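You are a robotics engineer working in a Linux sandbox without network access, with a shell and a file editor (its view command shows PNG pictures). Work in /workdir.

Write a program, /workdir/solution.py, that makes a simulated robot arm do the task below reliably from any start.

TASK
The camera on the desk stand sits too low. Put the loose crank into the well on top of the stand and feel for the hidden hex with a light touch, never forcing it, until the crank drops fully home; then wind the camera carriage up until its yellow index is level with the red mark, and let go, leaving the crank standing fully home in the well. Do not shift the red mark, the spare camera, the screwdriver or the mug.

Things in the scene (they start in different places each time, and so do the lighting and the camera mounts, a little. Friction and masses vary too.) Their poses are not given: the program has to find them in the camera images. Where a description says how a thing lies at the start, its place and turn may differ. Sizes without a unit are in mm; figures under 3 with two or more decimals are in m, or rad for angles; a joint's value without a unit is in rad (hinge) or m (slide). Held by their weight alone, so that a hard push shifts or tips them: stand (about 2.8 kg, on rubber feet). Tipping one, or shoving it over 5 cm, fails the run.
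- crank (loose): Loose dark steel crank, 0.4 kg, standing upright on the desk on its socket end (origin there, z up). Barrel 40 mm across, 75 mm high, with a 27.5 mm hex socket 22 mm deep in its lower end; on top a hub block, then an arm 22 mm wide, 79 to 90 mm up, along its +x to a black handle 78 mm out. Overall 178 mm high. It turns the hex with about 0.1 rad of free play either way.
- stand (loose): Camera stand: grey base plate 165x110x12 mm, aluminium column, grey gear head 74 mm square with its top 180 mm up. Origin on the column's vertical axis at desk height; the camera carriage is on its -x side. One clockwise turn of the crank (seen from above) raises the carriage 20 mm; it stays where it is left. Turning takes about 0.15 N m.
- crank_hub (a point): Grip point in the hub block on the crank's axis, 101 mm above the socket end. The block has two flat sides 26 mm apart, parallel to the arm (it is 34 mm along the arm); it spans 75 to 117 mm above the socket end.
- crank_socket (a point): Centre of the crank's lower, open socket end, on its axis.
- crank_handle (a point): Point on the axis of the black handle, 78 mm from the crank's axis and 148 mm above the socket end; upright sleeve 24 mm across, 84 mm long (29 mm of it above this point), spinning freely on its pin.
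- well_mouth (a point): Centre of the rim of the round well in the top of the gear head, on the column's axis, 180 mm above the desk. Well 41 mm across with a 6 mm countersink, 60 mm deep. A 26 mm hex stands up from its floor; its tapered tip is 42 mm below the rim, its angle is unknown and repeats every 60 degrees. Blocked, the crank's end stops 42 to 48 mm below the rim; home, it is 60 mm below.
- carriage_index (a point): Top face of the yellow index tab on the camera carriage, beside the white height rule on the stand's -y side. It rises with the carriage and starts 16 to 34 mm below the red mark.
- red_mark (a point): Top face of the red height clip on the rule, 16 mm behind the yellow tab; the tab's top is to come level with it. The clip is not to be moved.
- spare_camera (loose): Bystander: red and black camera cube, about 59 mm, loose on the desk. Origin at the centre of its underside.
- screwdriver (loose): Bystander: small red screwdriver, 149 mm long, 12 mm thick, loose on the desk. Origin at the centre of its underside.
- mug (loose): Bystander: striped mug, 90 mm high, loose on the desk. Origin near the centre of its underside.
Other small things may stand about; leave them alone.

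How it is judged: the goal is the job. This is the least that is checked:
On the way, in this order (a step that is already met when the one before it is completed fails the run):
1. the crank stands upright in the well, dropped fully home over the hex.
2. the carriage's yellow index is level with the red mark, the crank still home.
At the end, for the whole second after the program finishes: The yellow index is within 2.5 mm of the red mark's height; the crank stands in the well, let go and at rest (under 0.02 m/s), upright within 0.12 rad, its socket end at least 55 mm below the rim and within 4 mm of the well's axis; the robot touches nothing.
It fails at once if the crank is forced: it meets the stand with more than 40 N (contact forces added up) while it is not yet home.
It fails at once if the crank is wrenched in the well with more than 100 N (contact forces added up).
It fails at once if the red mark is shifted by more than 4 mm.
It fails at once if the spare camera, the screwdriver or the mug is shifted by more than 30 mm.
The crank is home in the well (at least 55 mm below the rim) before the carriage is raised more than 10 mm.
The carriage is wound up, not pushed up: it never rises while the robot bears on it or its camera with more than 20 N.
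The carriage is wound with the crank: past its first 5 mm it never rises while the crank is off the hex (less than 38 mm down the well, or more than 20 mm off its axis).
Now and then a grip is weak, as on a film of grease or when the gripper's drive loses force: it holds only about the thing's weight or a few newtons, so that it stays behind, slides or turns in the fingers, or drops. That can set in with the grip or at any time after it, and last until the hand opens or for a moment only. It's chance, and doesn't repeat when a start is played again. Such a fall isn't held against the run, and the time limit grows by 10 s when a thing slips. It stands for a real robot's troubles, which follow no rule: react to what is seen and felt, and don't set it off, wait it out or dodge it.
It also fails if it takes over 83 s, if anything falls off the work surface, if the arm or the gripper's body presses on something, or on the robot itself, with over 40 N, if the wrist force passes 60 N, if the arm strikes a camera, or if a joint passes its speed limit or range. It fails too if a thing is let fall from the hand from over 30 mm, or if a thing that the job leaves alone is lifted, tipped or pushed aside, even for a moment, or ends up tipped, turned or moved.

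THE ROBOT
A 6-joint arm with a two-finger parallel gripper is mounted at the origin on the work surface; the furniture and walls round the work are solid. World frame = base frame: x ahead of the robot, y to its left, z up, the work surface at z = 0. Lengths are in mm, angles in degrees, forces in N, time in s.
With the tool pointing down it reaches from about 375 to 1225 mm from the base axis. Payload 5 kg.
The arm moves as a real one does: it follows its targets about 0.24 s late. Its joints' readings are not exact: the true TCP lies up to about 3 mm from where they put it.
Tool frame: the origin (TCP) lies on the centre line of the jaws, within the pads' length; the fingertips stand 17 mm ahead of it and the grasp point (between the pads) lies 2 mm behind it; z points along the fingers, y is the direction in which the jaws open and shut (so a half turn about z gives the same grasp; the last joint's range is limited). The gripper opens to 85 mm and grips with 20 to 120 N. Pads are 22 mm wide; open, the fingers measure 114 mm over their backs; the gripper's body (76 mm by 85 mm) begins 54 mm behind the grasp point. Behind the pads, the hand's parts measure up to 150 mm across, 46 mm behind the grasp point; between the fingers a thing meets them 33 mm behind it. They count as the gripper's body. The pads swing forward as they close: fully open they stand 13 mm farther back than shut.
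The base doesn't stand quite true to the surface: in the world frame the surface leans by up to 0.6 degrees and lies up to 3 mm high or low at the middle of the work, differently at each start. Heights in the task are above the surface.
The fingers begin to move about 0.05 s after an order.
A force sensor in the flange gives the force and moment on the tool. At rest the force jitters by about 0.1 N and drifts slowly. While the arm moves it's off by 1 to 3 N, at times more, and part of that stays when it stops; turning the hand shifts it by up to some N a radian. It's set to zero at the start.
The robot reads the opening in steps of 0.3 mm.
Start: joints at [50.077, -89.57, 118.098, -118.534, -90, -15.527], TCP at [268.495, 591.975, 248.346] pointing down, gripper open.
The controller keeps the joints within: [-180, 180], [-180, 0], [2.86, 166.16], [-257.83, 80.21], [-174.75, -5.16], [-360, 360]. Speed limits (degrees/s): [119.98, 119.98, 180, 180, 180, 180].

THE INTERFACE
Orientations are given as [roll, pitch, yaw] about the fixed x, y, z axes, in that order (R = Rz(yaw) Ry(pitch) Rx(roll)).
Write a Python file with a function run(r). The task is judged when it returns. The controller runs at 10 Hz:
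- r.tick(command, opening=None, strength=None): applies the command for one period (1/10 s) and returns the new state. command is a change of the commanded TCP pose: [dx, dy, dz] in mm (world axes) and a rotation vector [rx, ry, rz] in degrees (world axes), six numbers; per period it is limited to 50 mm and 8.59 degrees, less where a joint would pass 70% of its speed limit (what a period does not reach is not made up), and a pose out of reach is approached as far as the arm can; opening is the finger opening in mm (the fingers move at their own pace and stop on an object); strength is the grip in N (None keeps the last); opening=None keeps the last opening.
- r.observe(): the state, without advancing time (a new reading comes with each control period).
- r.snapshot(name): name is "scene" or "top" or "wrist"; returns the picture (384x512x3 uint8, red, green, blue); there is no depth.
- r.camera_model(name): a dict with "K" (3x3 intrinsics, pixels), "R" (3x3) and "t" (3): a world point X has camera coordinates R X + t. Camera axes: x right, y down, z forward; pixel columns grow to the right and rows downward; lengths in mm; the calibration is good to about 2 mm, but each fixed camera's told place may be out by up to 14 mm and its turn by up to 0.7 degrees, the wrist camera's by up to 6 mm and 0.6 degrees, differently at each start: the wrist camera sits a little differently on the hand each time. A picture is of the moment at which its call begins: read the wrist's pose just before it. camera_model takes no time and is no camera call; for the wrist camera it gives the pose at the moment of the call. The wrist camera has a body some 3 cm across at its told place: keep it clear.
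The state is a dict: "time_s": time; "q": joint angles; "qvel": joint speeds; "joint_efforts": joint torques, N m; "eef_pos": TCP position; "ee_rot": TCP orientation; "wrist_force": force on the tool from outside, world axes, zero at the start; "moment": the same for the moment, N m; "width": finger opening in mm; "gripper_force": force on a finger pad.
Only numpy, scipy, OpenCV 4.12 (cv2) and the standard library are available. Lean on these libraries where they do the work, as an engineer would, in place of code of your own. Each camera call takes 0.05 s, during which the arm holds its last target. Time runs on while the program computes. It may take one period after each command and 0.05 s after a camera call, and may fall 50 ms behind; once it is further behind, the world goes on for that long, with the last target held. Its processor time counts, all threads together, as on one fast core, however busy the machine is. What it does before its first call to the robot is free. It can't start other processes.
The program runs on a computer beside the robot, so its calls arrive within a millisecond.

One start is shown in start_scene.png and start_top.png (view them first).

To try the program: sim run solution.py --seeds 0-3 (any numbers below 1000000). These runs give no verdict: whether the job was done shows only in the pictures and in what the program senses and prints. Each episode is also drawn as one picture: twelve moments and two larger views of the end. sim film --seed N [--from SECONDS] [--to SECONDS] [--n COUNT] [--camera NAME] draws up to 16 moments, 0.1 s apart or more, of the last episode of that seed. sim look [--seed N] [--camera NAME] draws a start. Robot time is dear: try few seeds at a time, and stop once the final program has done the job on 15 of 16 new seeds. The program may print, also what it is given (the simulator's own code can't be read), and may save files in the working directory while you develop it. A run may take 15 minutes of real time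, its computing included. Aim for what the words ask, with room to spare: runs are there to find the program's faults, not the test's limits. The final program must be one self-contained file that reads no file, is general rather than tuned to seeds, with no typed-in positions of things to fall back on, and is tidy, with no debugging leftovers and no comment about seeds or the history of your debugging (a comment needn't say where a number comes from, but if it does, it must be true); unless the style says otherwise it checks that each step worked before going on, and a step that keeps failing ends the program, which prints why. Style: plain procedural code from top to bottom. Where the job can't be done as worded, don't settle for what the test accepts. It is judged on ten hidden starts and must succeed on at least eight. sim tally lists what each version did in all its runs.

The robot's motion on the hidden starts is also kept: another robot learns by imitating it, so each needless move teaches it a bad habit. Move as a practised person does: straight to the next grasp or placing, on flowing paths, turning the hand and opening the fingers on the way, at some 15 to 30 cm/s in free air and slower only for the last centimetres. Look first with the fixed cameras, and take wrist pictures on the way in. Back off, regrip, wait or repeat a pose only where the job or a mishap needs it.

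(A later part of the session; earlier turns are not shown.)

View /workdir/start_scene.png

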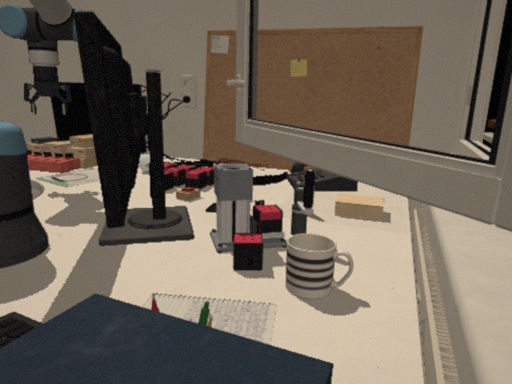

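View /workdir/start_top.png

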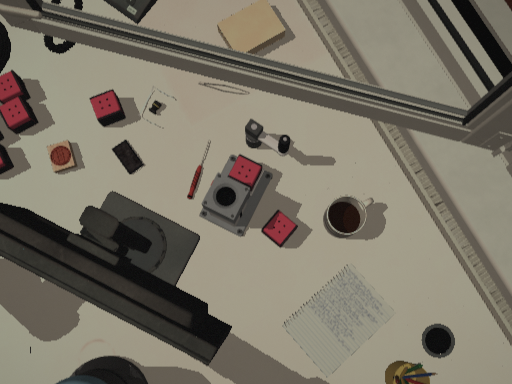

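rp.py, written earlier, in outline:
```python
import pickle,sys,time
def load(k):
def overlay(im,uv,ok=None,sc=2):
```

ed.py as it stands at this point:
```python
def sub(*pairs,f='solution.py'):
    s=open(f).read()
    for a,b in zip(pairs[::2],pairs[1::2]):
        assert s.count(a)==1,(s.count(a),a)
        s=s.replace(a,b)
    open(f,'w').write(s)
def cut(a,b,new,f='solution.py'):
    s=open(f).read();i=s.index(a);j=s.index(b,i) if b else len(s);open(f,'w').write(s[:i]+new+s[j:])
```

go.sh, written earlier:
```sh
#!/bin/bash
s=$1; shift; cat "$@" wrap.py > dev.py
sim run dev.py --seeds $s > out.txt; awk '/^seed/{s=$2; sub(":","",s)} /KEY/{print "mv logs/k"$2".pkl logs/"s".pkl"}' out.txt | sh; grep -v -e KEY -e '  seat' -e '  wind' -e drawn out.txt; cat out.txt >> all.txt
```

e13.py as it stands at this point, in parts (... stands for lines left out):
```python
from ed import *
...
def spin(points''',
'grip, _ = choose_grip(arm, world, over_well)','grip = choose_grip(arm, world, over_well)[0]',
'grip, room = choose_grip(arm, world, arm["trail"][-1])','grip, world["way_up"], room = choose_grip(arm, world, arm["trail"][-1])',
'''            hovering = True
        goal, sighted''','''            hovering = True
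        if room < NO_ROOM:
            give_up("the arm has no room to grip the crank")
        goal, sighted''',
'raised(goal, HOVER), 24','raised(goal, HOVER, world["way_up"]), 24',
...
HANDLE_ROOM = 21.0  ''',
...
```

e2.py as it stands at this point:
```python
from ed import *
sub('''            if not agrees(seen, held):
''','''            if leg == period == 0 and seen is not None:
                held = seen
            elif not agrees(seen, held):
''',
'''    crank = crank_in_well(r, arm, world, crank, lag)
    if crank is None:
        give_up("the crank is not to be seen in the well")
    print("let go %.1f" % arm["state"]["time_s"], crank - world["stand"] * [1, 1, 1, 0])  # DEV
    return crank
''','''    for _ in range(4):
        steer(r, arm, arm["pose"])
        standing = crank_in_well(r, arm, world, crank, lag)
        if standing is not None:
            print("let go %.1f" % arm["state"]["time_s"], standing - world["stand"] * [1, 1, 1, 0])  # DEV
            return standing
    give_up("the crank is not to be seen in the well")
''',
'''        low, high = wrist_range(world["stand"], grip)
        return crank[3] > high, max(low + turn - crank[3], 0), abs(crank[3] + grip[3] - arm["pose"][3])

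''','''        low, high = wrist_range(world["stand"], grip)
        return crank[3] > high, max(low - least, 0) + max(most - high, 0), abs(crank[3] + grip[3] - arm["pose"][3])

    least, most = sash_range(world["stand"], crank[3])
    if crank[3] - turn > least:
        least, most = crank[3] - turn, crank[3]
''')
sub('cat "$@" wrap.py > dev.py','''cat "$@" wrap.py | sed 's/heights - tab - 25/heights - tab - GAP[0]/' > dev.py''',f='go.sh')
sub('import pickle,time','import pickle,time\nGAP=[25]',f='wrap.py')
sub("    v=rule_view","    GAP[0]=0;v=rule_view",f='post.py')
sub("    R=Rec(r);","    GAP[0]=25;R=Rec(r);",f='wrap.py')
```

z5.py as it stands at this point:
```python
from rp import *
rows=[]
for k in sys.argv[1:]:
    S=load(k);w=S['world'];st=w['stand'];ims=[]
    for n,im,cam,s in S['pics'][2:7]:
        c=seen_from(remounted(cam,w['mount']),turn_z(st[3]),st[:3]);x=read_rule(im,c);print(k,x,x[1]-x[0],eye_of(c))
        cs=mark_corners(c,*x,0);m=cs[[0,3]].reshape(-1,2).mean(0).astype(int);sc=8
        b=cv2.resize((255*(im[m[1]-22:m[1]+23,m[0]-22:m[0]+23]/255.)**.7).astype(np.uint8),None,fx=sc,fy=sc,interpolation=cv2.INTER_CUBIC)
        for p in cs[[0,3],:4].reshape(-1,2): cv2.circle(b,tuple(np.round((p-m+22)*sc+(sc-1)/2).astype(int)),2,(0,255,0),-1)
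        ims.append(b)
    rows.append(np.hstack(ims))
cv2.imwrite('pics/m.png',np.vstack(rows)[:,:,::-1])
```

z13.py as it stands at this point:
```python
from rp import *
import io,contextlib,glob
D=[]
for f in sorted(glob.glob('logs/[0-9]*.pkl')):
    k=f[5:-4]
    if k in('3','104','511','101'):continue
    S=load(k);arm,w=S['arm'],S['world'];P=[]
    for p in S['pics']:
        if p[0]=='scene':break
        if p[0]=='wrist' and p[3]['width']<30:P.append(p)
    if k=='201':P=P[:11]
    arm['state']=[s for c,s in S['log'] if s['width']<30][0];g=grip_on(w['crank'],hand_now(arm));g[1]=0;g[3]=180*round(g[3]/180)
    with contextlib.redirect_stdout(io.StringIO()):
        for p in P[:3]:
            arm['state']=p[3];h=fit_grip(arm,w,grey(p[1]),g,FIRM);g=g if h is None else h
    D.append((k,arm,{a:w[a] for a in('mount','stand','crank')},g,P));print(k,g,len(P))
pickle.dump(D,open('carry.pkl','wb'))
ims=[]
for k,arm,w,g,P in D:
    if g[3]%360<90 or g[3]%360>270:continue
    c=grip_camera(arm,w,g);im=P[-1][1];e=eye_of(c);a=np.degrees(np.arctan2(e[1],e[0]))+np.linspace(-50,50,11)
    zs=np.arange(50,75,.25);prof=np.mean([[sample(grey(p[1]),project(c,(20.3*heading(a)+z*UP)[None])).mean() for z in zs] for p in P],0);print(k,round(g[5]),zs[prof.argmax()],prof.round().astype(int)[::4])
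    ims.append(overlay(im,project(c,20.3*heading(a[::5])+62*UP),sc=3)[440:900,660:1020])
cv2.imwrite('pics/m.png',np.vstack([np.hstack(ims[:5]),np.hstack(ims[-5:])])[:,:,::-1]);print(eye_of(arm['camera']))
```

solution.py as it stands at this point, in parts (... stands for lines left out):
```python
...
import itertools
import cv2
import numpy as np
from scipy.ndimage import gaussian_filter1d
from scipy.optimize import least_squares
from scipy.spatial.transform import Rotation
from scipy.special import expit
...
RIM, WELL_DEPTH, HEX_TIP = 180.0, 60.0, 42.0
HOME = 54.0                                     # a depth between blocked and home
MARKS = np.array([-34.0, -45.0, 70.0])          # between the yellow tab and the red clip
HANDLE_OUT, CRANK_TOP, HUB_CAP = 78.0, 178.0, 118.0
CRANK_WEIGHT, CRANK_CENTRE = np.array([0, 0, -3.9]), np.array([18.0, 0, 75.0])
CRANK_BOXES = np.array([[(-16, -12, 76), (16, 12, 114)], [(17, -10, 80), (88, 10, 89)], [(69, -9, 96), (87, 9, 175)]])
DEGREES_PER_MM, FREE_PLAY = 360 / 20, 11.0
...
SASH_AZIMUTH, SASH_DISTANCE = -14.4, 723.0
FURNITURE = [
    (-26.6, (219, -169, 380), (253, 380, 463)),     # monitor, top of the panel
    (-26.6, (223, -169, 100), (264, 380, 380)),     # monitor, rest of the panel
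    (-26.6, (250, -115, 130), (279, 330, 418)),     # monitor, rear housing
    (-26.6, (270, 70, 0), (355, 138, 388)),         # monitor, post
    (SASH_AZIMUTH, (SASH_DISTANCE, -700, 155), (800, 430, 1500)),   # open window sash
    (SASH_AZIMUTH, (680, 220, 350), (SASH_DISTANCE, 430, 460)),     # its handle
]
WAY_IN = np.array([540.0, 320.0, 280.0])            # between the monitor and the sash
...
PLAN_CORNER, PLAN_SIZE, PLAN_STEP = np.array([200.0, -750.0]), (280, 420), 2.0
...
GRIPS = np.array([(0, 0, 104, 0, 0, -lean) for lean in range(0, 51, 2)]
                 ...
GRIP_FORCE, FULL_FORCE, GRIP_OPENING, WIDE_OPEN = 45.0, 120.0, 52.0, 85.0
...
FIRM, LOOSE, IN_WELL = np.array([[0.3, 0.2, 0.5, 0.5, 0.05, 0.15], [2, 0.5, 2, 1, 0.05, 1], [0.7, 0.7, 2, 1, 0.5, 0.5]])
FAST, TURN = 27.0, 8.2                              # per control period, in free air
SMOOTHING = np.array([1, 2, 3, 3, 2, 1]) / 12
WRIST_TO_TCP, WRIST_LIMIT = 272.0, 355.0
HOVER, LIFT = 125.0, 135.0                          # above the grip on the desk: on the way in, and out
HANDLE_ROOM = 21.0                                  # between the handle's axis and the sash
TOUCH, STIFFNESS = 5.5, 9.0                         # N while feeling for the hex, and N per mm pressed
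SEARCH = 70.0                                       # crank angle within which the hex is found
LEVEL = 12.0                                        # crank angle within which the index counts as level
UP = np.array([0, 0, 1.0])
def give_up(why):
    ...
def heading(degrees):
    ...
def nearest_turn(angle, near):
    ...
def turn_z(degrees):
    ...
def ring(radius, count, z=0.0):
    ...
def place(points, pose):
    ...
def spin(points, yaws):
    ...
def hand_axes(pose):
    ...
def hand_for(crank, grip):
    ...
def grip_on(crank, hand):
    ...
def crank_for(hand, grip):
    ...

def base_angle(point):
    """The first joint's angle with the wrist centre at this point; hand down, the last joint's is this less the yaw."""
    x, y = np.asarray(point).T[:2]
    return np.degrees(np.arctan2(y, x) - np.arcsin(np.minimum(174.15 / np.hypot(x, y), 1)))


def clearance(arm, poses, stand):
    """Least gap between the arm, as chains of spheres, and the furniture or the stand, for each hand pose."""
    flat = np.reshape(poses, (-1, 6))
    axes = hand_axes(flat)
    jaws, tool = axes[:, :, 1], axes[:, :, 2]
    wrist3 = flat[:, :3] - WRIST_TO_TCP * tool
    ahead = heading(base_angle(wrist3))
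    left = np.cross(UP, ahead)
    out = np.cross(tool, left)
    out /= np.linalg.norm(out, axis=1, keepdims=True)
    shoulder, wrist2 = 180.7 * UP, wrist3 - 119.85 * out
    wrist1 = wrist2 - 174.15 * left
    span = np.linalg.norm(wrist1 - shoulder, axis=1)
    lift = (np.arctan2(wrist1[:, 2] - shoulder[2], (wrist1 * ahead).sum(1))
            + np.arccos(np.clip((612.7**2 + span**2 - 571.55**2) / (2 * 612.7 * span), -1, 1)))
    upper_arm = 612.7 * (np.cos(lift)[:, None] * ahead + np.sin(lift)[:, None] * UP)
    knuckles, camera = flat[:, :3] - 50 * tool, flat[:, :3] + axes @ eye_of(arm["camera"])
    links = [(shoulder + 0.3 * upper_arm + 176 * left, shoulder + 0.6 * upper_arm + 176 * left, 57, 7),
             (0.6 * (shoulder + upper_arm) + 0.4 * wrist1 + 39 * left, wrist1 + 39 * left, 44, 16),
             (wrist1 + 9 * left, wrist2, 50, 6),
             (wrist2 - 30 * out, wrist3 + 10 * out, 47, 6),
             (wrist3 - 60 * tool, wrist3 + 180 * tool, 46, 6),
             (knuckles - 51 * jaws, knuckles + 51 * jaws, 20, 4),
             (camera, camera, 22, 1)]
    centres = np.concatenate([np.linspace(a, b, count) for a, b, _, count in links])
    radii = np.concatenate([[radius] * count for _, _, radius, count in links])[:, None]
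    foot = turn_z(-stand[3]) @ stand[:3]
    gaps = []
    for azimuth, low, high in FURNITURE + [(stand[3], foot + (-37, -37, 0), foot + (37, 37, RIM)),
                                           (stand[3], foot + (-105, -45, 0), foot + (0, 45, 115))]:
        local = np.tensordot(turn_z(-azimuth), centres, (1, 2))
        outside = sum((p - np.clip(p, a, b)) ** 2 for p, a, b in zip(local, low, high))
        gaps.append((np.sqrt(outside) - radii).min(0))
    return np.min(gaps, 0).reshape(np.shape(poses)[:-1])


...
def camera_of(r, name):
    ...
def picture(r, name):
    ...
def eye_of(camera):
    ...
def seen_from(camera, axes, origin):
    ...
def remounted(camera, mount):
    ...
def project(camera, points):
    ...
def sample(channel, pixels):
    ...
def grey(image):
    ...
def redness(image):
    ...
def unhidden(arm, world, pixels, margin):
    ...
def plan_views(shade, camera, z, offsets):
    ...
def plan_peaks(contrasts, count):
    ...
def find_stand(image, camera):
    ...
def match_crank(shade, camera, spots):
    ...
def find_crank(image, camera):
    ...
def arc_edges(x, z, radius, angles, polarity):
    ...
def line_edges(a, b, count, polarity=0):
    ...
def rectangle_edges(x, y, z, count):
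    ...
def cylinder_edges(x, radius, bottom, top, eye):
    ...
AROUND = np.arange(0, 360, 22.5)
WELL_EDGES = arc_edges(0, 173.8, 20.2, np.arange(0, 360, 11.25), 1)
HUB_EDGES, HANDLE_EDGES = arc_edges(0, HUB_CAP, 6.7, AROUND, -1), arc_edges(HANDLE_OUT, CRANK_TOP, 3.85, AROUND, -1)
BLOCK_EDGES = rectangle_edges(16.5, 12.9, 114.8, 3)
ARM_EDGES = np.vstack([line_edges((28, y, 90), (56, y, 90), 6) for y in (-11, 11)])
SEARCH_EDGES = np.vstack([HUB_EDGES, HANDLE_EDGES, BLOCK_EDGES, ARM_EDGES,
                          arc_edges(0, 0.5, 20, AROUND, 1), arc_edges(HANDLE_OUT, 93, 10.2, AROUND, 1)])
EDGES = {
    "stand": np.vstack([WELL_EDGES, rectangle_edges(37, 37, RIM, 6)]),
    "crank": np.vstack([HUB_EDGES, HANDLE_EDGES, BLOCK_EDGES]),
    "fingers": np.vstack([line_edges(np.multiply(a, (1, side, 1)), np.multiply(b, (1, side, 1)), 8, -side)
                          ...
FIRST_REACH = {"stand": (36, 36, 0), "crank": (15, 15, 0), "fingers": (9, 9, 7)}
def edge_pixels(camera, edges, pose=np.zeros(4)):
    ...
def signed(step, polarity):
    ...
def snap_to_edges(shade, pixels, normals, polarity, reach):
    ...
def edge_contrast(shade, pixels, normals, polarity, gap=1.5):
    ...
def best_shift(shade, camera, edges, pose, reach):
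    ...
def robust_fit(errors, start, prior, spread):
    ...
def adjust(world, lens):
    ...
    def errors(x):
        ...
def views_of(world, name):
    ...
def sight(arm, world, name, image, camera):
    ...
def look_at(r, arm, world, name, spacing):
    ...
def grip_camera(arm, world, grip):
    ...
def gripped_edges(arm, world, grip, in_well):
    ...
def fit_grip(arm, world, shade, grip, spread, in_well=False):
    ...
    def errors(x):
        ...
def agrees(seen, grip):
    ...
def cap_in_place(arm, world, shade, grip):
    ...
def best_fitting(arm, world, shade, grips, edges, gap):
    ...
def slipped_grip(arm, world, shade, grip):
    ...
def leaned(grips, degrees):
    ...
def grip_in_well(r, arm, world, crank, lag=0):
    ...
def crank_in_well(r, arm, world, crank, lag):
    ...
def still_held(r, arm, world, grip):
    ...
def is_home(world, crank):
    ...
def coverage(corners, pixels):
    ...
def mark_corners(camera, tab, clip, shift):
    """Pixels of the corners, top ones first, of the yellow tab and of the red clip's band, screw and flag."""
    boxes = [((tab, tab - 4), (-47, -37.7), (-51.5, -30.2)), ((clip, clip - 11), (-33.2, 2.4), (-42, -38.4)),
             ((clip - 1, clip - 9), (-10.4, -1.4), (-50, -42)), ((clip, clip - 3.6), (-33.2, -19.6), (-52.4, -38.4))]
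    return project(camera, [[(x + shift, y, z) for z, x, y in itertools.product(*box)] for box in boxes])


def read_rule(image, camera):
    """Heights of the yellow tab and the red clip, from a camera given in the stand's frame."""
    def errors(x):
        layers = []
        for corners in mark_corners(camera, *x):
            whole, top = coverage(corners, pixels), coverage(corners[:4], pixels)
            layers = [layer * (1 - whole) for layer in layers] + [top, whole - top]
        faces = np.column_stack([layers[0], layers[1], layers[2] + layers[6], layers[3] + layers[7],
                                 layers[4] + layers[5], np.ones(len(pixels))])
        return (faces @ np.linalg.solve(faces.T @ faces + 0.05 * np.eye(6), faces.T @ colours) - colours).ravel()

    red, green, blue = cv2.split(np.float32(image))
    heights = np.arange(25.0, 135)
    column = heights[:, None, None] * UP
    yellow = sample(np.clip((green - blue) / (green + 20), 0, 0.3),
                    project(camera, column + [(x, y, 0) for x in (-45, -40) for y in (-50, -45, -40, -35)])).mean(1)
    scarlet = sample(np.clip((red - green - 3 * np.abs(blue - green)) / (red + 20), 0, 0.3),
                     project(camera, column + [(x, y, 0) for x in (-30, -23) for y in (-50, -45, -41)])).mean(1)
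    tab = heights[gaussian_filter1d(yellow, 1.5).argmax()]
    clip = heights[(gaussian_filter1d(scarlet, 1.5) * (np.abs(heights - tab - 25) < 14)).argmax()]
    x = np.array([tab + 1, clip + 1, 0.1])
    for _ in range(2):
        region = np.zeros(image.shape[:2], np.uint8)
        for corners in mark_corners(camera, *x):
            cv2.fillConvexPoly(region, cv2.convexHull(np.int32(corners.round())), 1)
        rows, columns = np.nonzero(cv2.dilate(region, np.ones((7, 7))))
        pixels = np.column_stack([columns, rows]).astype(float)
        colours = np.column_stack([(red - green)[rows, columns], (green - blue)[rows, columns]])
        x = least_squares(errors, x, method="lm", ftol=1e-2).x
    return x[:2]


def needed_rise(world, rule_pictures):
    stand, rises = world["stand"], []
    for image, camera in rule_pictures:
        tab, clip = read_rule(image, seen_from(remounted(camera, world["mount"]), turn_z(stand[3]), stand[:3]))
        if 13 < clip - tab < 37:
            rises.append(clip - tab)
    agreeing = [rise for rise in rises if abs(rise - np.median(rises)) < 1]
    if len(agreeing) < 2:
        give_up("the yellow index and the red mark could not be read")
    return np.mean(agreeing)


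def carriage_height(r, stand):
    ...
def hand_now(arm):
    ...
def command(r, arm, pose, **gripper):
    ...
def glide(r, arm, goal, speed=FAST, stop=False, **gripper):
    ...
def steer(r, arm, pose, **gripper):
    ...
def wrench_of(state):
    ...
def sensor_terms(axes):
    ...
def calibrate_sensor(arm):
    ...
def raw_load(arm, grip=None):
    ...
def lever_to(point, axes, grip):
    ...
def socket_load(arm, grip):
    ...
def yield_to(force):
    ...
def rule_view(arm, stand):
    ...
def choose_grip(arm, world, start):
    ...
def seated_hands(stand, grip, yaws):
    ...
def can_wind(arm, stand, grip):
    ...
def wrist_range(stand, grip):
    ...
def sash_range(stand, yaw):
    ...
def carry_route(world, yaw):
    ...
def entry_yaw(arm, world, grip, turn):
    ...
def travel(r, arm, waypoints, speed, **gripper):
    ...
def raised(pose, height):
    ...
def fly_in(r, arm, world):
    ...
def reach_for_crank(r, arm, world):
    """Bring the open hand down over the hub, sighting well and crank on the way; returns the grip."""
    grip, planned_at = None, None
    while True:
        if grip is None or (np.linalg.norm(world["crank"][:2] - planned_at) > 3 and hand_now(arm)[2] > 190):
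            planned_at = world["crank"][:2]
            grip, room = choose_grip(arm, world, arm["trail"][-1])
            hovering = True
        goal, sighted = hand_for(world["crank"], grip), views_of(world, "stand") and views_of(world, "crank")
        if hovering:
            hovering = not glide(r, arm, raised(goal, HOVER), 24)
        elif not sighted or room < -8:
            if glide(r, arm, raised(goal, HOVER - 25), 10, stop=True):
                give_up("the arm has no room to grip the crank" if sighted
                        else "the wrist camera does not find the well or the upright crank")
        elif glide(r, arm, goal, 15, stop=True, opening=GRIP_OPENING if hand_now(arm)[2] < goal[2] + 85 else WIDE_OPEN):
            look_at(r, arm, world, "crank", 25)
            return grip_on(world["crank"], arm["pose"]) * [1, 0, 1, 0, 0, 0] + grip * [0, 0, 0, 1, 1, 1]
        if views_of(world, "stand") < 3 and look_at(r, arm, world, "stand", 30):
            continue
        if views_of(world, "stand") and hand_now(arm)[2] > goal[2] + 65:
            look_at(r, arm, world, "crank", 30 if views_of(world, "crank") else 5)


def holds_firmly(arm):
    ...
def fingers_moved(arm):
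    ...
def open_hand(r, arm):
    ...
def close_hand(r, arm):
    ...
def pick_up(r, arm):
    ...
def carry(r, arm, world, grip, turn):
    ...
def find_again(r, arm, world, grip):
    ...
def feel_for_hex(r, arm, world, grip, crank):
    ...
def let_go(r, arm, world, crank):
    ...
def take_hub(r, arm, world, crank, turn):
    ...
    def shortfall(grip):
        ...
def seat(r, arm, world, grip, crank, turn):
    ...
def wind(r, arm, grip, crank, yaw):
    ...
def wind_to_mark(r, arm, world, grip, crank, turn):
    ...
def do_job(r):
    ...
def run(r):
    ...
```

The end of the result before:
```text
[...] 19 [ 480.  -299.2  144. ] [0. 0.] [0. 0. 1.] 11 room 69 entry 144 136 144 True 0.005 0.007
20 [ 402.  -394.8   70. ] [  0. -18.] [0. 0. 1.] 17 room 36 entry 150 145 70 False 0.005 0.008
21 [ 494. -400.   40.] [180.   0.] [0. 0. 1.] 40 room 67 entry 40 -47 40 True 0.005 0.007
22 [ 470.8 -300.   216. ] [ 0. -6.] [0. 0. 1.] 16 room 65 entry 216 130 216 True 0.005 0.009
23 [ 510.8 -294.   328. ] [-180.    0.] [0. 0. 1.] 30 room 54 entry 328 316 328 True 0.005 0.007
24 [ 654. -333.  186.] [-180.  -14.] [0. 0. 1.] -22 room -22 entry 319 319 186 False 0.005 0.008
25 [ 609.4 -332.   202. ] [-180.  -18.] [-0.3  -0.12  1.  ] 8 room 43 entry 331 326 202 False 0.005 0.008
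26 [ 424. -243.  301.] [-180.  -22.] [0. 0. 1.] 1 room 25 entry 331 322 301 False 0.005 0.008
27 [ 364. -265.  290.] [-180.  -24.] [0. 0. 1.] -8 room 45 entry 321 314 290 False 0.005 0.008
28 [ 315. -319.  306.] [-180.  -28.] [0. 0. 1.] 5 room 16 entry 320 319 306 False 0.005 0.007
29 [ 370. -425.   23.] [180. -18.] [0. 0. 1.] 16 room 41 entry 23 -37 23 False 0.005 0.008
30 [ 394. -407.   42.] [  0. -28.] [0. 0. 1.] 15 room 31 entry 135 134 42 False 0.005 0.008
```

```bash
cd /workdir && cat > z19.py <<'E'
from rp import *
import rp,inspect
S=load(511);arm,w=S['arm'],S['world'];print(w['stand'],w['crank'],SASH_DISTANCE-heading(SASH_AZIMUTH)@w['crank'][:3])
src=open('devsol.py').read();a=src.index('def clearance');b=src.index('# ------',a)
exec(src[a:b].replace('def clearance','def cl2').replace('(np.sqrt(outside) - radii).min(0))','(np.sqrt(outside) - radii)[:,0])').replace('return np.min(gaps, 0).reshape(np.shape(poses)[:-1])','G=np.array(gaps);i=np.argsort(G.ravel())[:3];return [(int(j//G.shape[1]),int(j%G.shape[1]),round(G.ravel()[j])) for j in i]'))
for lean in(20,24,28):
  g=np.array([-lean**2/60,0,104+.46*lean,-180,0,-lean]);h=hand_for(w['crank'],g);t=hand_axes(h)[:,2];way=t/t[2]
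  for z in(125,100,75,50,25,0): print(lean,z,cl2(arm,[raised(h,z,way)],w['stand'],85 if z>60 else 52),cl2(arm,[raised(h,z)],w['stand'],85 if z>60 else 52))
print(choose_grip(arm,w,np.r_[w['stand'][:3]+[-15,20,245],60,0,0]))
E
python z19.py
```

```text
[ 485.67 -195.21   -1.93  151.39] [ 629.95 -324.91    0.26  185.53] 32.04225884598941
20 125 [(4, 45, 30), (4, 50, 35), (4, 51, 41)] [(4, 45, -13), (4, 50, -7), (4, 51, -2)]
20 100 [(4, 45, 21), (4, 50, 27), (4, 51, 32)] [(4, 45, -13), (4, 50, -7), (4, 51, -2)]
20 75 [(4, 45, 12), (4, 50, 18), (4, 51, 24)] [(4, 45, -13), (4, 50, -7), (4, 51, -2)]
20 50 [(4, 45, 4), (4, 50, 15), (4, 51, 19)] [(4, 45, -13), (4, 50, -2), (4, 51, 2)]
20 25 [(4, 45, -5), (4, 51, 10), (4, 44, 13)] [(4, 45, -13), (4, 51, 2), (4, 44, 4)]
20 0 [(4, 45, -13), (4, 44, 4), (4, 52, 8)] [(4, 45, -13), (4, 44, 4), (4, 52, 8)]
24 125 [(4, 50, 42), (4, 45, 46), (4, 51, 48)] [(4, 50, -10), (4, 45, -6), (4, 51, -4)]
24 100 [(4, 50, 31), (4, 45, 35), (4, 51, 38)] [(4, 50, -10), (4, 45, -6), (4, 51, -4)]
24 75 [(4, 50, 21), (4, 45, 25), (4, 51, 27)] [(4, 50, -10), (4, 45, -6), (4, 51, -4)]
24 50 [(4, 45, 14), (4, 50, 16), (4, 51, 21)] [(4, 45, -6), (4, 50, -5), (4, 51, 0)]
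24 25 [(4, 45, 4), (4, 51, 10), (4, 50, 12)] [(4, 45, -6), (4, 51, 0), (4, 52, 4)]
24 0 [(4, 45, -6), (4, 44, 5), (4, 52, 7)] [(4, 45, -6), (4, 44, 5), (4, 52, 7)]
28 125 [(0, 17, 35), (0, 16, 37), (0, 18, 40)] [(4, 50, -14), (4, 51, -6), (4, 45, 0)]
28 100 [(0, 16, 31), (0, 15, 33), (0, 17, 36)] [(4, 50, -14), (4, 51, -6), (4, 45, 0)]
28 75 [(4, 50, 24), (0, 15, 30), (4, 51, 31)] [(4, 50, -14), (4, 51, -6), (4, 45, 0)]
28 50 [(4, 50, 17), (4, 51, 22), (4, 45, 25)] [(4, 50, -8), (4, 51, -3), (4, 45, 0)]
28 25 [(4, 51, 10), (4, 50, 10), (4, 45, 12)] [(4, 51, -3), (4, 45, 0), (4, 50, 2)]
28 0 [(4, 45, 0), (4, 44, 4), (4, 52, 5)] [(4, 45, 0), (4, 44, 4), (4, 52, 5)]
grip [ -13.07    0.    116.88 -180.      0.    -28.  ] [-0.53 -0.05  1.  ] 0 [ 642.95 -323.66  117.14    5.53    0.    -28.  ]
(array([ -13.07,    0.  ,  116.88, -180.  ,    0.  ,  -28.  ]), array([-0.53, -0.05,  1.  ]), np.float64(-0.16698555791106173))
```

```bash
cd /workdir && python - <<'E'
from ed import *
sub('''        if room < NO_ROOM:
            give_up("the arm has no room to grip the crank")
        goal, sighted = hand_for(world["crank"], grip), views_of(world, "stand") and views_of(world, "crank")
''','''        goal, sighted = hand_for(world["crank"], grip), views_of(world, "stand") and views_of(world, "crank")
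        if room < (NO_ROOM if sighted and not hovering else NO_ROOM - 15):
            give_up("the arm has no room to grip the crank")
''',f='devsol.py')
open('fault.py','a').write('''if MODE=='tilt':
    _c=carry
    def carry(r,arm,*a):
        g=_c(r,arm,*a);c=crank_for(arm['pose'],g);h=g+[0,0,0,0,0,7];travel(r,arm,[hand_for(c,h)],8);return h
''')
E
./go.sh 511,201 devsol.py post.py; echo "MODE='tilt';SW=0" > mode.py; ./go.sh 510 devsol.py mode.py fault.py post.py | grep -v " grip ";  grep -E "fit|seat|NOT" out.txt | cut -c1-110 | sed -n 12,90p | awk '!/seat/||NR%3==0'
```

```text
seed 511: ran (39.55 s)
  peaks (forces smoothed over 0.04 s; joint_speed as a share of its limit): {'wrist_N': 20.45, 'joint_speed': 0.45}
  printed:
    grip [ -13.07    0.    116.88 -180.      0.    -28.  ] [-0.53 -0.06  1.  ] -2 [ 643.   -333.43  116.88    6.      0.    -28.  ]
    grip [ -13.07    0.    116.88 -180.      0.    -28.  ] [-0.53 -0.06  1.  ] -2 [ 643.   -333.43  116.88    6.      0.    -28.  ]
    grip [ -13.07    0.    116.88 -180.      0.    -28.  ] [-0.53 -0.06  1.  ] 3 [ 640.6  -320.2   116.88    6.      0.    -28.  ]
    grip [ -13.07    0.    116.88 -180.      0.    -28.  ] [-0.53 -0.06  1.  ] 0 [ 642.74 -324.22  116.52    6.31    0.    -28.  ]
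    [ 1.95 -1.64  0.32 -0.56  0.5  -0.15] [ 485.28 -193.87   -1.18  150.92] [ 629.87 -323.52   -0.02  186.68] [1, 5, 1] [ -13.07    0.    116.88 -180.      0.    -28.  ]
    29.5 29.8 30.1 30.1 30.0 room 25 entry 304 423 187 False
    let go 16.8 [  0.1    0.48 120.   289.7 ]
    let go 29.2 [  -0.05    0.82  120.   -252.05]
    The carriage had 29.9 mm to go; the scene camera saw it rise 30.5 mm.
    done 30.4
    LEVEL [77.86 77.7 ] -0.16
    LEVEL [78.82 79.23] 0.42
seed 201: ran (32.35 s)
  peaks (forces smoothed over 0.04 s; joint_speed as a share of its limit): {'wrist_N': 14.73, 'joint_speed': 0.45}
  printed:
    grip [  -3.27    0.    110.44 -180.      0.    -14.  ] [0. 0. 1.] 6 [ 611.03 -323.58  110.44   22.      0.    -14.  ]
    grip [  -3.27    0.    110.44 -180.      0.    -14.  ] [0. 0. 1.] 6 [ 611.03 -323.58  110.44   22.      0.    -14.  ]
    grip [  -5.4     0.    112.28 -180.      0.    -18.  ] [-0.3  -0.12  1.  ] 8 [ 614.87 -329.72  112.28   22.      0.    -18.  ]
    [ 1.23 -1.09 -2.37  0.    0.35  0.64] [ 506.01 -102.47   -0.61  140.59] [ 609.33 -332.     -0.84  202.85] [3, 5, 1] [  -5.25    0.    112.45 -180.      0.    -18.  ]
    16.6 16.6 16.4 16.2 16.0 room 33 entry 311 182 203 False
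    let go 16.7 [  0.88   0.04 120.   299.72]
    let go 22.9 [  0.44   0.26 120.    -0.52]
    The carriage had 16.4 mm to go; the scene camera saw it rise 16.4 mm.
    done 24.0
    LEVEL [72.53 72.26] -0.27
    LEVEL [72.52 72.7 ] 0.18
2 run
seed 510: ran (37.65 s)
  peaks (forces smoothed over 0.04 s; joint_speed as a share of its limit): {'wrist_N': 17.29, 'joint_speed': 0.46}
  printed:
    [-2.95 -0.32  2.38 -0.32  0.3   0.31] [ 487.19 -147.38   -3.74  134.46] [ 443.01 -422.6    -2.32  262.15] [3, 5, 1] [  -0.41    0.    106.43 -180.      0.      0.  ]
    22.4 22.4 22.1 22.0 21.9 room 38 entry 268 268 262 True
    NOT HOME
    let go 26.4 [   0.71    0.33  120.   -142.73]
    The carriage had 22.1 mm to go; the scene camera saw it rise 22.3 mm.
    done 27.6
    LEVEL [71.61 69.76] -1.86
    LEVEL [73.02 71.45] -1.58
1 run
    fit 12.20 [  -0.15   -0.19  106.42 -179.74    0.12    0.53] 1.0 0.82 25.3 44
      seat 13.10 d -9.6 aim -8.1 [-0.02  0.01  0.38] 0.01 [ 487.12 -147.17  183.06  268.21]
      seat 13.40 d -6.1 aim -2.1 [ 0.01 -0.05 -0.46] -0.0 [ 487.12 -147.17  177.06  268.21]
      seat 13.70 d -0.3 aim 3.3 [ 0.05 -0.05 -0.69] 0.0 [ 487.12 -147.17  172.23  268.21]
    NOT HOME
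    fit 14.90 [   0.27   -0.07  105.98 -179.58    0.19    0.24] 1.0 0.88 24.0 118
      seat 15.95 d -11.3 aim -8.0 [-0.01  0.03  0.2 ] -0.0 [ 487.19 -147.38  182.97  268.21]
      seat 16.25 d -6.2 aim -2.0 [ 0.03 -0.01 -0.54] 0.02 [ 487.19 -147.38  176.97  268.21]
      seat 16.55 d -0.3 aim 3.4 [-0.05  0.02  0.1 ] 0.0 [ 487.19 -147.38  172.17  268.21]
      seat 16.85 d 4.6 aim 7.6 [-0.04  0.09 -0.88] -0.02 [ 487.19 -147.38  167.66  268.21]
      seat 17.15 d 9.5 aim 15.9 [-0.02 -0.11  1.02] 0.03 [ 487.19 -147.38  157.1   268.21]
      seat 17.45 d 19.2 aim 27.9 [-0.04 -0.07 -0.22] 0.03 [ 487.19 -147.38  145.1   268.21]
      seat 17.75 d 30.9 aim 38.3 [ 0.31  0.54 -0.14] 0.01 [ 487.2  -147.38  137.48  268.21]
      seat 18.05 d 38.8 aim 41.1 [ 0.47  0.61 -0.15] 0.0 [ 487.22 -147.35  135.08  268.21]
      seat 18.35 d 41.9 aim 43.5 [0.5  0.61 0.33] 0.03 [ 487.24 -147.32  132.68  268.21]
      seat 18.65 d 43.6 aim 43.1 [1.67 1.98 1.8 ] 0.01 [ 487.31 -147.19  133.19  262.21]
      seat 19.00 d 44.1 aim 45.3 [1.62 1.6  0.69] 0.03 [ 487.45 -147.05  130.9   262.21]
      seat 19.30 d 46.1 aim 47.6 [1.47 1.55 0.37] 0.03 [ 487.6  -146.9   128.31  262.21]
      seat 19.60 d 48.9 aim 52.5 [1.07 1.22 0.85] 0.03 [ 487.7  -146.78  122.52  262.21]
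      seat 19.90 d 54.0 aim 56.7 [ 0.96  0.94 -0.56] 0.02 [ 487.77 -146.7   119.45  262.21]
      seat 20.20 d 57.5 aim 59.1 [0.69 0.69 0.64] 0.04 [ 487.82 -146.65  117.05  262.21]
    fit 26.45 [  -3.16    0.99  108.72 -184.05    0.22    1.8 ] 1.0 1.0 51.9 0
```

```bash
cd /workdir && cat > z5.py <<'E'
import rp
from rp import *
src=open('devsol.py').read();a=src.index('def read_rule');b=src.index('def needed_rise')
exec(src[a:b].replace('tab - 25','tab - GAP[0]').replace('return x[:2]','return x'));GAP=[25]
rows=[]
for k in sys.argv[1:]:
    S=load(k);w=S['world'];st=w['stand'];ims=[]
    for i in (2,4,6,-2,-1):
        n,im,cam,s=S['pics'][i];GAP[0]=25 if i>0 else 0
        c=seen_from(remounted(cam,w['mount']),turn_z(st[3]),st[:3]);x=read_rule(im,c);print(k,x,'%.2f'%(x[1]-x[0]),eye_of(c))
        cs=mark_corners(c,*x);m=cs[[0,3]].reshape(-1,2).mean(0).astype(int);sc=8
        b=cv2.resize((255*(im[m[1]-22:m[1]+23,m[0]-22:m[0]+23]/255.)**.6).astype(np.uint8),None,fx=sc,fy=sc,interpolation=cv2.INTER_CUBIC)
        for p in cs[[0,3],:4].reshape(-1,2): cv2.circle(b,tuple(np.round((p-m+22)*sc+(sc-1)/2).astype(int)),2,(0,255,0),-1)
        ims.append(b)
    rows.append(np.hstack(ims))
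cv2.imwrite('pics/m.png',np.vstack(rows)[:,:,::-1])
E
python z5.py 510 511 406
```

View /workdir/pics/m.png

```text
510 [47.98 70.33 -3.1 ] 22.35 [ 140.57 -300.38  310.93]
510 [47.99 70.06 -1.85] 22.06 [ 104.66 -258.31  300.8 ]
510 [47.63 69.54 -1.46] 21.91 [  98.67 -210.84  311.2 ]
510 [71.61 69.76 -1.36] -1.86 [ 103.36 -276.03  288.31]
510 [73.02 71.45 -0.94] -1.58 [ 110.21 -291.41  205.61]
511 [49.26 78.8   0.72] 29.55 [  47.05 -324.49  304.84]
511 [48.64 78.7   1.71] 30.07 [  21.36 -274.38  297.04]
511 [48.23 78.27  2.24] 30.04 [  18.47 -228.48  308.11]
511 [77.86 77.7   1.86] -0.16 [  29.66 -308.01  289.09]
511 [78.82 79.23  1.96] 0.42 [  32.03 -324.8   205.85]
406 [54.9  77.88  0.02] 22.98 [  64.58 -335.9   312.43]
406 [53.54 76.82  0.48] 23.28 [  37.97 -289.4   297.56]
406 [52.73 76.31  1.15] 23.58 [  52.82 -225.04  307.32]
406 [75.4  75.67  1.04] 0.27 [  33.68 -306.21  292.67]
406 [75.57 76.62  1.32] 1.05 [  36.17 -323.83  209.67]
```

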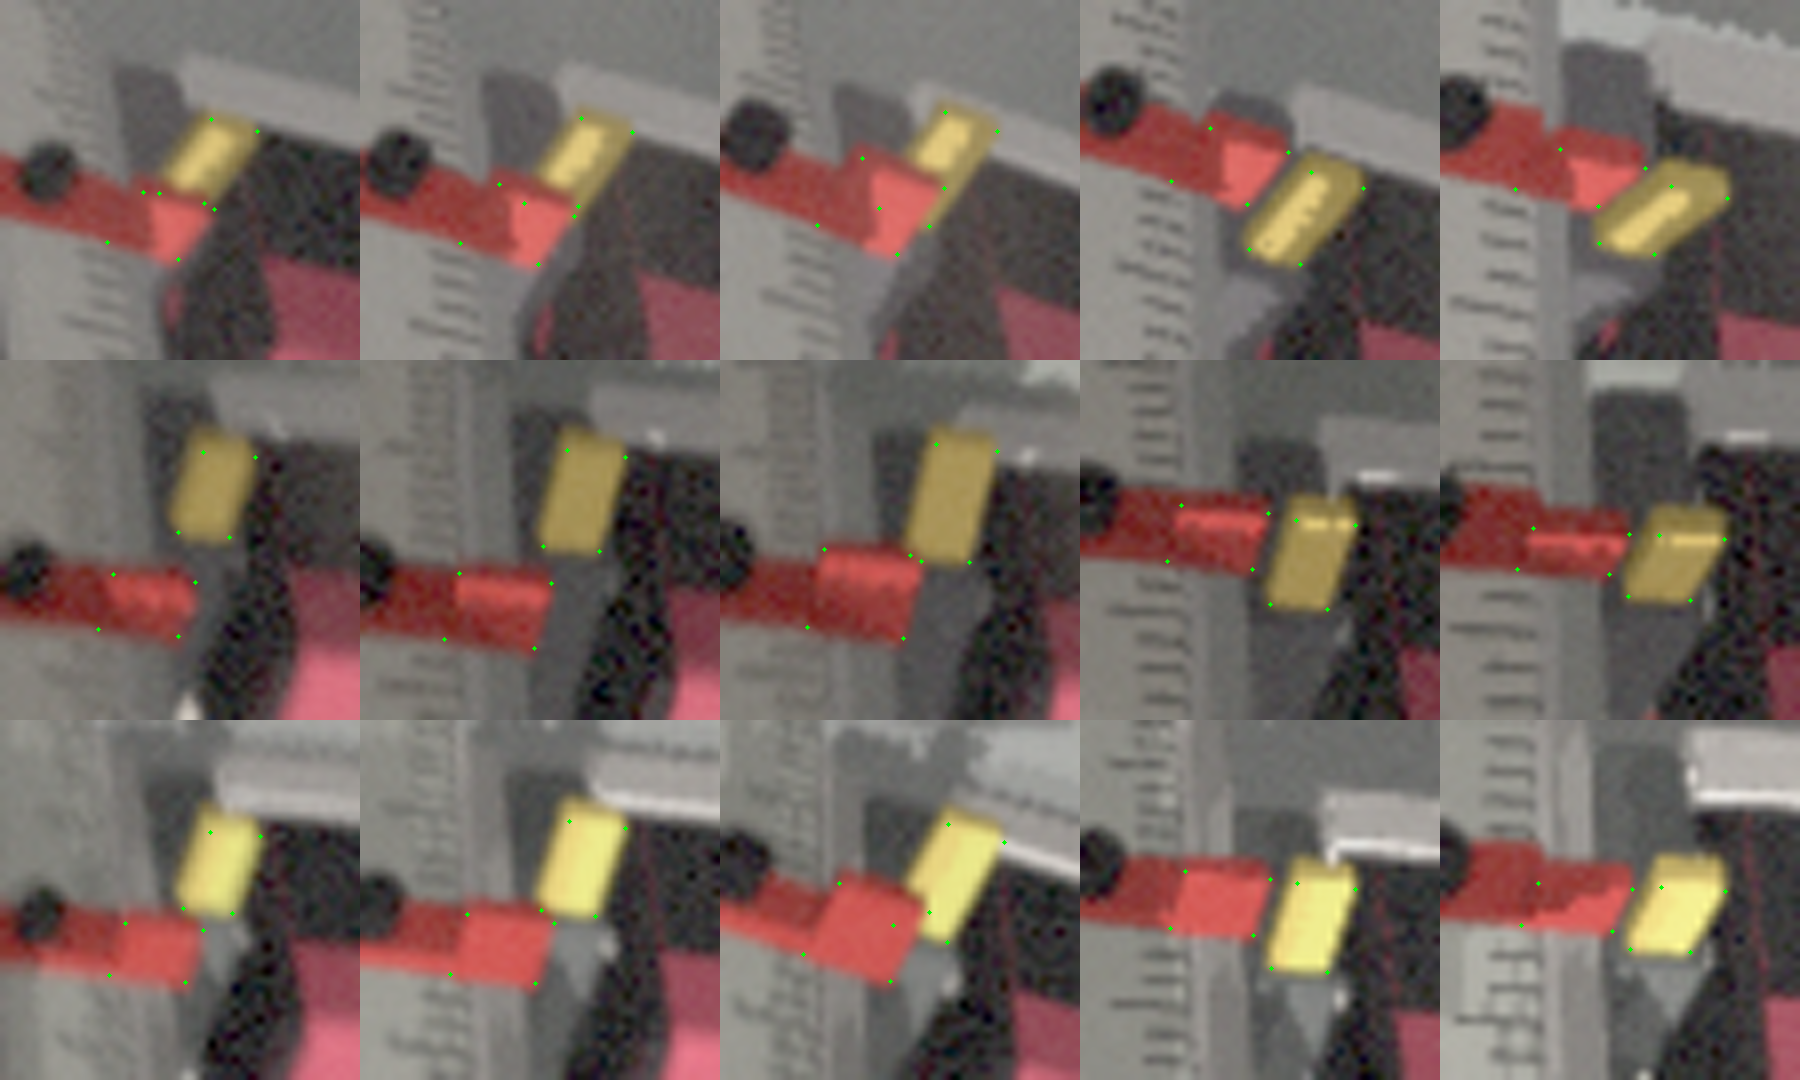

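```bash
cd /workdir && cat > z20.py <<'E'
import rp,glob,io,contextlib
from rp import *
src=open('devsol.py').read();a=src.index('def read_rule');b=src.index('def needed_rise')
exec(src[a:b].replace('tab - 25','tab - GAP[0]').replace("        x = least_squares","        colours=TR[0](colours,np.column_stack([c[rows,columns] for c in (red,green,blue)]))\n        x = least_squares"));GAP=[25];TR=[None]
def norm(p,k): return lambda c,rgb:c/((rgb.max(1,keepdims=True)+k)/(150+k))**p
V={'raw':norm(0,20),'half':norm(.5,20),'full20':norm(1,20),'full60':norm(1,60),'full120':norm(1,120)}
res=[]
for f in sorted(glob.glob('logs/[0-9]*.pkl')):
    k=f[5:-4];S=load(k)
    if 'world' not in S or S['world'] is None:continue
    w=S['world'];st=w['stand'];P=S['pics'];last=max([i for i,p in enumerate(P) if p[0]=='scene']+[0]);post=[p for p in P[last+1:] if p[3]['width']>80]
    if not post or not last or k in('0','3','4','7','8'):continue
    row=[]
    for v in V.values():
        TR[0]=v
        def rd(p): return np.diff(read_rule(p[1],seen_from(remounted(p[2],w['mount']),turn_z(st[3]),st[:3])))[0]
        GAP[0]=25;g0=[rd(p) for p in P[2:7]];GAP[0]=0;g1=np.mean([rd(p) for p in post]);row.append((np.mean(g0),np.std(g0),g1))
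    row=np.array(row);r=row[:,0]-row[0,0]-row[:,2];res.append((r,row[:,1],row[:,0]-row[0,0]));print(k,r,row[:,0])
res=np.array(res);print(list(V));print('mean',res[:,0].mean(0),'std',res[:,0].std(0),'spread',res[:,1].mean(0),'shift',res[:,2].mean(0))
E
python z20.py
```

```text
100 [0.56 0.88 1.22 1.02 0.89] [28.92 28.9  29.05 28.92 28.86]
102 [-0.37 -0.48 -0.61 -0.53 -0.48] [17.42 17.18 16.99 17.1  17.16]
103 [-0.19  0.18  0.64  0.38  0.2 ] [32.29 32.11 32.12 32.06 32.06]
11 [-0.06  0.04  0.16  0.09  0.04] [18.16 17.98 17.84 17.91 17.96]
13 [0.13 0.11 0.2  0.13 0.09] [28.83 28.6  28.61 28.55 28.55]
18 [ 0.12 -0.04  0.04 -0.02 -0.05] [25.81 25.82 26.01 25.94 25.86]
2 [-0.41  0.42  1.27  0.75  0.42] [25.38 25.66 26.03 25.78 25.64]
201 [ 0.04 -0.38 -0.7  -0.56 -0.45] [16.36 15.99 15.72 15.87 15.96]
22 [-0.77 -0.88 -0.99 -0.9  -0.87] [19.87 19.43 19.1  19.28 19.4 ]
304 [-0.07 -0.06 -0.08 -0.05 -0.04] [17.88 17.83 17.93 17.88 17.84]
305 [ 0.21  0.02 -0.09 -0.04  0.  ] [22.89 22.52 22.42 22.43 22.47]
406 [-0.66 -0.73 -0.91 -0.8  -0.74] [23.28 23.13 22.94 23.06 23.12]
510 [1.72 0.64 0.2  0.37 0.55] [22.13 20.79 20.18 20.43 20.67]
511 [-0.13 -0.18 -0.36 -0.24 -0.18] [29.91 29.96 29.96 30.   29.99]
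['raw', 'half', 'full20', 'full60', 'full120']
mean [ 0.01 -0.03  0.   -0.03 -0.04] std [0.58 0.47 0.68 0.54 0.47] spread [0.22 0.2  0.23 0.2  0.19] shift [ 0.   -0.23 -0.3  -0.28 -0.26]
```

```bash
cd /workdir && python - <<'E'
from ed import *
sub('''        colours = np.column_stack([(red - green)[rows, columns], (green - blue)[rows, columns]])
''','''        # Colour differences, partly evened out for brightness so that shadows across the marks count for less.
        colours = -np.diff(np.float32(image[rows, columns])) * 270 / (image[rows, columns].max(1)[:, None] + 120.0)
''',f='devsol.py')
E
python z5.py 510 | head -3; grep -v '# DEV' devsol.py > solution.py; awk 'length>120{print FILENAME": "FNR": "length}' solution.py; python -c "import solution"; md5sum solution.py; sed -n '/^def entry_yaw/,/^def travel/p;/^def reach_for_crank/,/^def holds/p;/^def feel_for_hex/,/^def let_go/p;/^def seat(/,/^def wind_to/p' solution.py
```

```text
510 [49.57 70.47 -2.91] 20.89 [ 140.57 -300.38  310.93]
510 [49.58 70.14 -1.65] 20.57 [ 104.66 -258.31  300.8 ]
510 [49.01 69.64 -1.25] 20.62 [  98.67 -210.84  311.2 ]
14256ef92ec51b69c6d3b78b8d18ad42  solution.py
def entry_yaw(arm, world, grip, turn):
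    """The crank's yaw at the well: one that leaves the last joint its travel, and the handle and the arm their room."""
    stand, start = world["stand"], world["crank"][3]
    low, high = wrist_range(stand, grip)
    yaws = np.arange(high - 330, high + 1, 10) if can_wind(arm, stand, grip) else np.arange(high - 370, high, 10)
    yaws = np.append(yaws, np.clip(start, yaws[0], yaws[-1]))
    least, most = np.array([sash_range(stand, yaw) for yaw in yaws]).T
    cost = (0.1 * np.abs(yaws - start) + 30 * (yaws < min(low + turn + SEARCH, high - 10))
            + 1000 * ((yaws - SEARCH < least) | (yaws > most)))
    routes = np.array([carry_route(world, yaw) for yaw in yaws])
    routes = np.concatenate([*np.linspace(routes[:, :2], routes[:, 1:3], 4), routes[:, 3:]], 1)
    hands = [[hand_for(pose, grip) for pose in route] + seated_hands(stand, grip, np.linspace(yaw, yaw - SEARCH, 4))
             for route, yaw in zip(routes, yaws)]
    handles = (routes[..., :3] + HANDLE_OUT * heading(routes[..., 3])) @ heading(SASH_AZIMUTH)
    room = np.minimum(clearance(arm, hands, stand).min(1), SASH_DISTANCE - handles.max(1) - 12)
    cost += 3 * np.maximum(25 - room, 0) + 12 * np.maximum(10 - room, 0)
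    return yaws[cost.argmin()]


# ---------------------------------------------------------------- the steps of the job

def travel(r, arm, waypoints, speed, **gripper):
def reach_for_crank(r, arm, world):
    """Bring the open hand down over the hub, sighting well and crank on the way; returns the grip."""
    grip, planned_at = None, None
    while True:
        if grip is None or (np.linalg.norm(world["crank"][:2] - planned_at) > 3 and hand_now(arm)[2] > 190):
            planned_at = world["crank"][:2]
            grip, world["way_up"], room = choose_grip(arm, world, arm["trail"][-1])
            hovering = True
        goal, sighted = hand_for(world["crank"], grip), views_of(world, "stand") and views_of(world, "crank")
        if room < (NO_ROOM if sighted and not hovering else NO_ROOM - 15):
            give_up("the arm has no room to grip the crank")
        if hovering:
            hovering = not glide(r, arm, raised(goal, HOVER, world["way_up"]), 24)
        elif not sighted:
            if glide(r, arm, raised(goal, HOVER - 25, world["way_up"]), 10, stop=True):
                give_up("the wrist camera does not find the well or the upright crank")
        elif glide(r, arm, goal, 15, stop=True, opening=GRIP_OPENING if hand_now(arm)[2] < goal[2] + 85 else WIDE_OPEN):
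            look_at(r, arm, world, "crank", 25)
            return grip_on(world["crank"], arm["pose"]) * [1, 0, 1, 0, 0, 0] + grip * [0, 0, 0, 1, 1, 1]
        if views_of(world, "stand") < 3 and look_at(r, arm, world, "stand", 30):
            continue
        if views_of(world, "stand") and hand_now(arm)[2] > goal[2] + 65:
            look_at(r, arm, world, "crank", 30 if views_of(world, "crank") else 5)


def holds_firmly(arm):
def feel_for_hex(r, arm, world, grip, crank):
    """Lower the crank from this pose, and turn it under a light touch, until it meets the floor or stalls."""
    stand, hanging, crank = world["stand"], [], crank.copy()
    rim = stand[2] + RIM
    lowest_yaw = max(crank[3] - SEARCH - 20, wrist_range(stand, grip)[0], sash_range(stand, crank[3])[0])
    turning, drag, easing, stalled = 0.0, 0.0, 0, 0
    for period in range(150):
        _, _, height, yaw = crank_for(hand_now(arm), grip)
        depth, aim = rim - height, rim - crank[2]
        if depth < -1:
            hanging.append(raw_load(arm, grip))
            arm["tare"] = np.mean(hanging[-5:], 0)
        force, torque = socket_load(arm, grip)
        on_hex = HEX_TIP - 6 < depth < HEX_TIP + 10
        stalled = stalled + 1 if force[2] > 5 and not on_hex else 0
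        if (depth > WELL_DEPTH + 6 or stalled > (1 if depth > HOME else 45)
                or (np.linalg.norm(force) > 18 and depth < MOUTH) or crank[3] <= lowest_yaw or fingers_moved(arm)):
            break
        if turning and torque - drag > 0.075:
            # The socket has caught the hex and friction on the flats holds it up: ease back into the free play.
            crank[3], easing = yaw + 4, 8
        drag, easing = drag + 0.15 * (torque - drag), max(easing - 1, 0)
        if easing or force[2] < 1.8 or not on_hex:
            turning = 0.0
        elif force[2] > 2.5:
            turning = 2.0
        # Slow through the countersink, onto the hex's tip and the floor, and while the crank is being centred.
        pace = np.interp(aim, [0, 2, 7, 12, 33, 39, 47, 49, 53, 56], [2, 1.4, 1.4, 4, 4, 0.8, 0.8, 2, 2, 0.8])
        pace *= np.clip(1.5 - np.linalg.norm(force[:2]) / 4, 0.15, 1)
        crank += yield_to(force) - [0, 0, pace, turning]
        if force[2] > (1.8 if on_hex else 3.5):
            crank[2] = max(crank[2], height - ((TOUCH if on_hex else 8) - force[2]) / STIFFNESS)
        steer(r, arm, hand_for(crank, grip))
        # In a weak grip the crank could drop home unfelt, and the search would then wind the carriage.
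        if turning and period % 4 == 0 and not still_held(r, arm, world, grip):
            break
    return crank


def let_go(r, arm, world, crank):
def seat(r, arm, world, grip, crank, turn):
    """Get the crank home over the hex, taking it afresh if it slips; returns the grip and the crank's pose."""
    rim = world["stand"][2] + RIM
    for _ in range(4):
        if is_home(world, crank):
            return grip, crank
        crank = feel_for_hex(r, arm, world, grip, crank)
        if is_home(world, crank_for(hand_now(arm), grip)) and still_held(r, arm, world, grip):
            # The floor, as felt, gives the stand's height better than the pictures did.
            crank[2] = crank_for(hand_now(arm), grip)[2] + 0.6
            world["stand"][2] = crank[2] + WELL_DEPTH - RIM
            return grip, crank
        if crank[2] > rim - MOUTH and not fingers_moved(arm):
            # Caught in the well's mouth: draw the crank out and look how it sits in the fingers.
            travel(r, arm, [raised(arm["pose"], rim + 25 - crank[2])], 10, strength=FULL_FORCE)
            if not fingers_moved(arm):
                grip = slipped_grip(arm, world, grey(r.snapshot("wrist")), grip)
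                if grip is None:
                    give_up("the crank does not enter the well, and is not to be seen in the hand")
                crank = np.array([*world["stand"][:2], rim + 12, crank[3]])
                travel(r, arm, [hand_for(crank, grip)], 8)
                continue
        crank = let_go(r, arm, world, crank)
        grip = take_hub(r, arm, world, crank, turn + SEARCH)
    give_up("the crank does not drop home")


def wind(r, arm, grip, crank, yaw):
    """Turn the crank to this yaw, giving way to sideways force, unless it turns in the fingers; returns its pose."""
    grip, crank, pace, highest = grip.copy(), crank.copy(), 0.0, crank[2] + 2
    while abs(yaw - crank[3]) > 0.01 and not fingers_moved(arm):
        force, torque = socket_load(arm, grip)
        if np.linalg.norm(force[:2]) > 25 or abs(force[2]) > 45 or abs(torque) > 1:
            steer(r, arm, hand_now(arm), opening=GRIP_OPENING)
            give_up("the crank binds while it is wound")
        # An off-centre hand pushes one way in the world, an off-centre grip one way in the crank's frame.
        step, left = yield_to(force), yaw - crank[3]
        grip[:3] += 0.3 * turn_z(-crank[3]) @ step[:3]
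        pace = min(pace + 1.5, TURN, abs(left), np.sqrt(3 * abs(left)))
        crank += 0.6 * step + [0, 0, np.clip(0.025 * (force[2] - 5), 0, highest - crank[2]), np.sign(left) * pace]
        steer(r, arm, hand_for(crank, grip))
    for _ in range(5):
        if abs(hand_now(arm)[3] - arm["pose"][3]) > 1.5:
            steer(r, arm, arm["pose"])
    return crank


def wind_to_mark(r, arm, world, grip, crank, turn):
```

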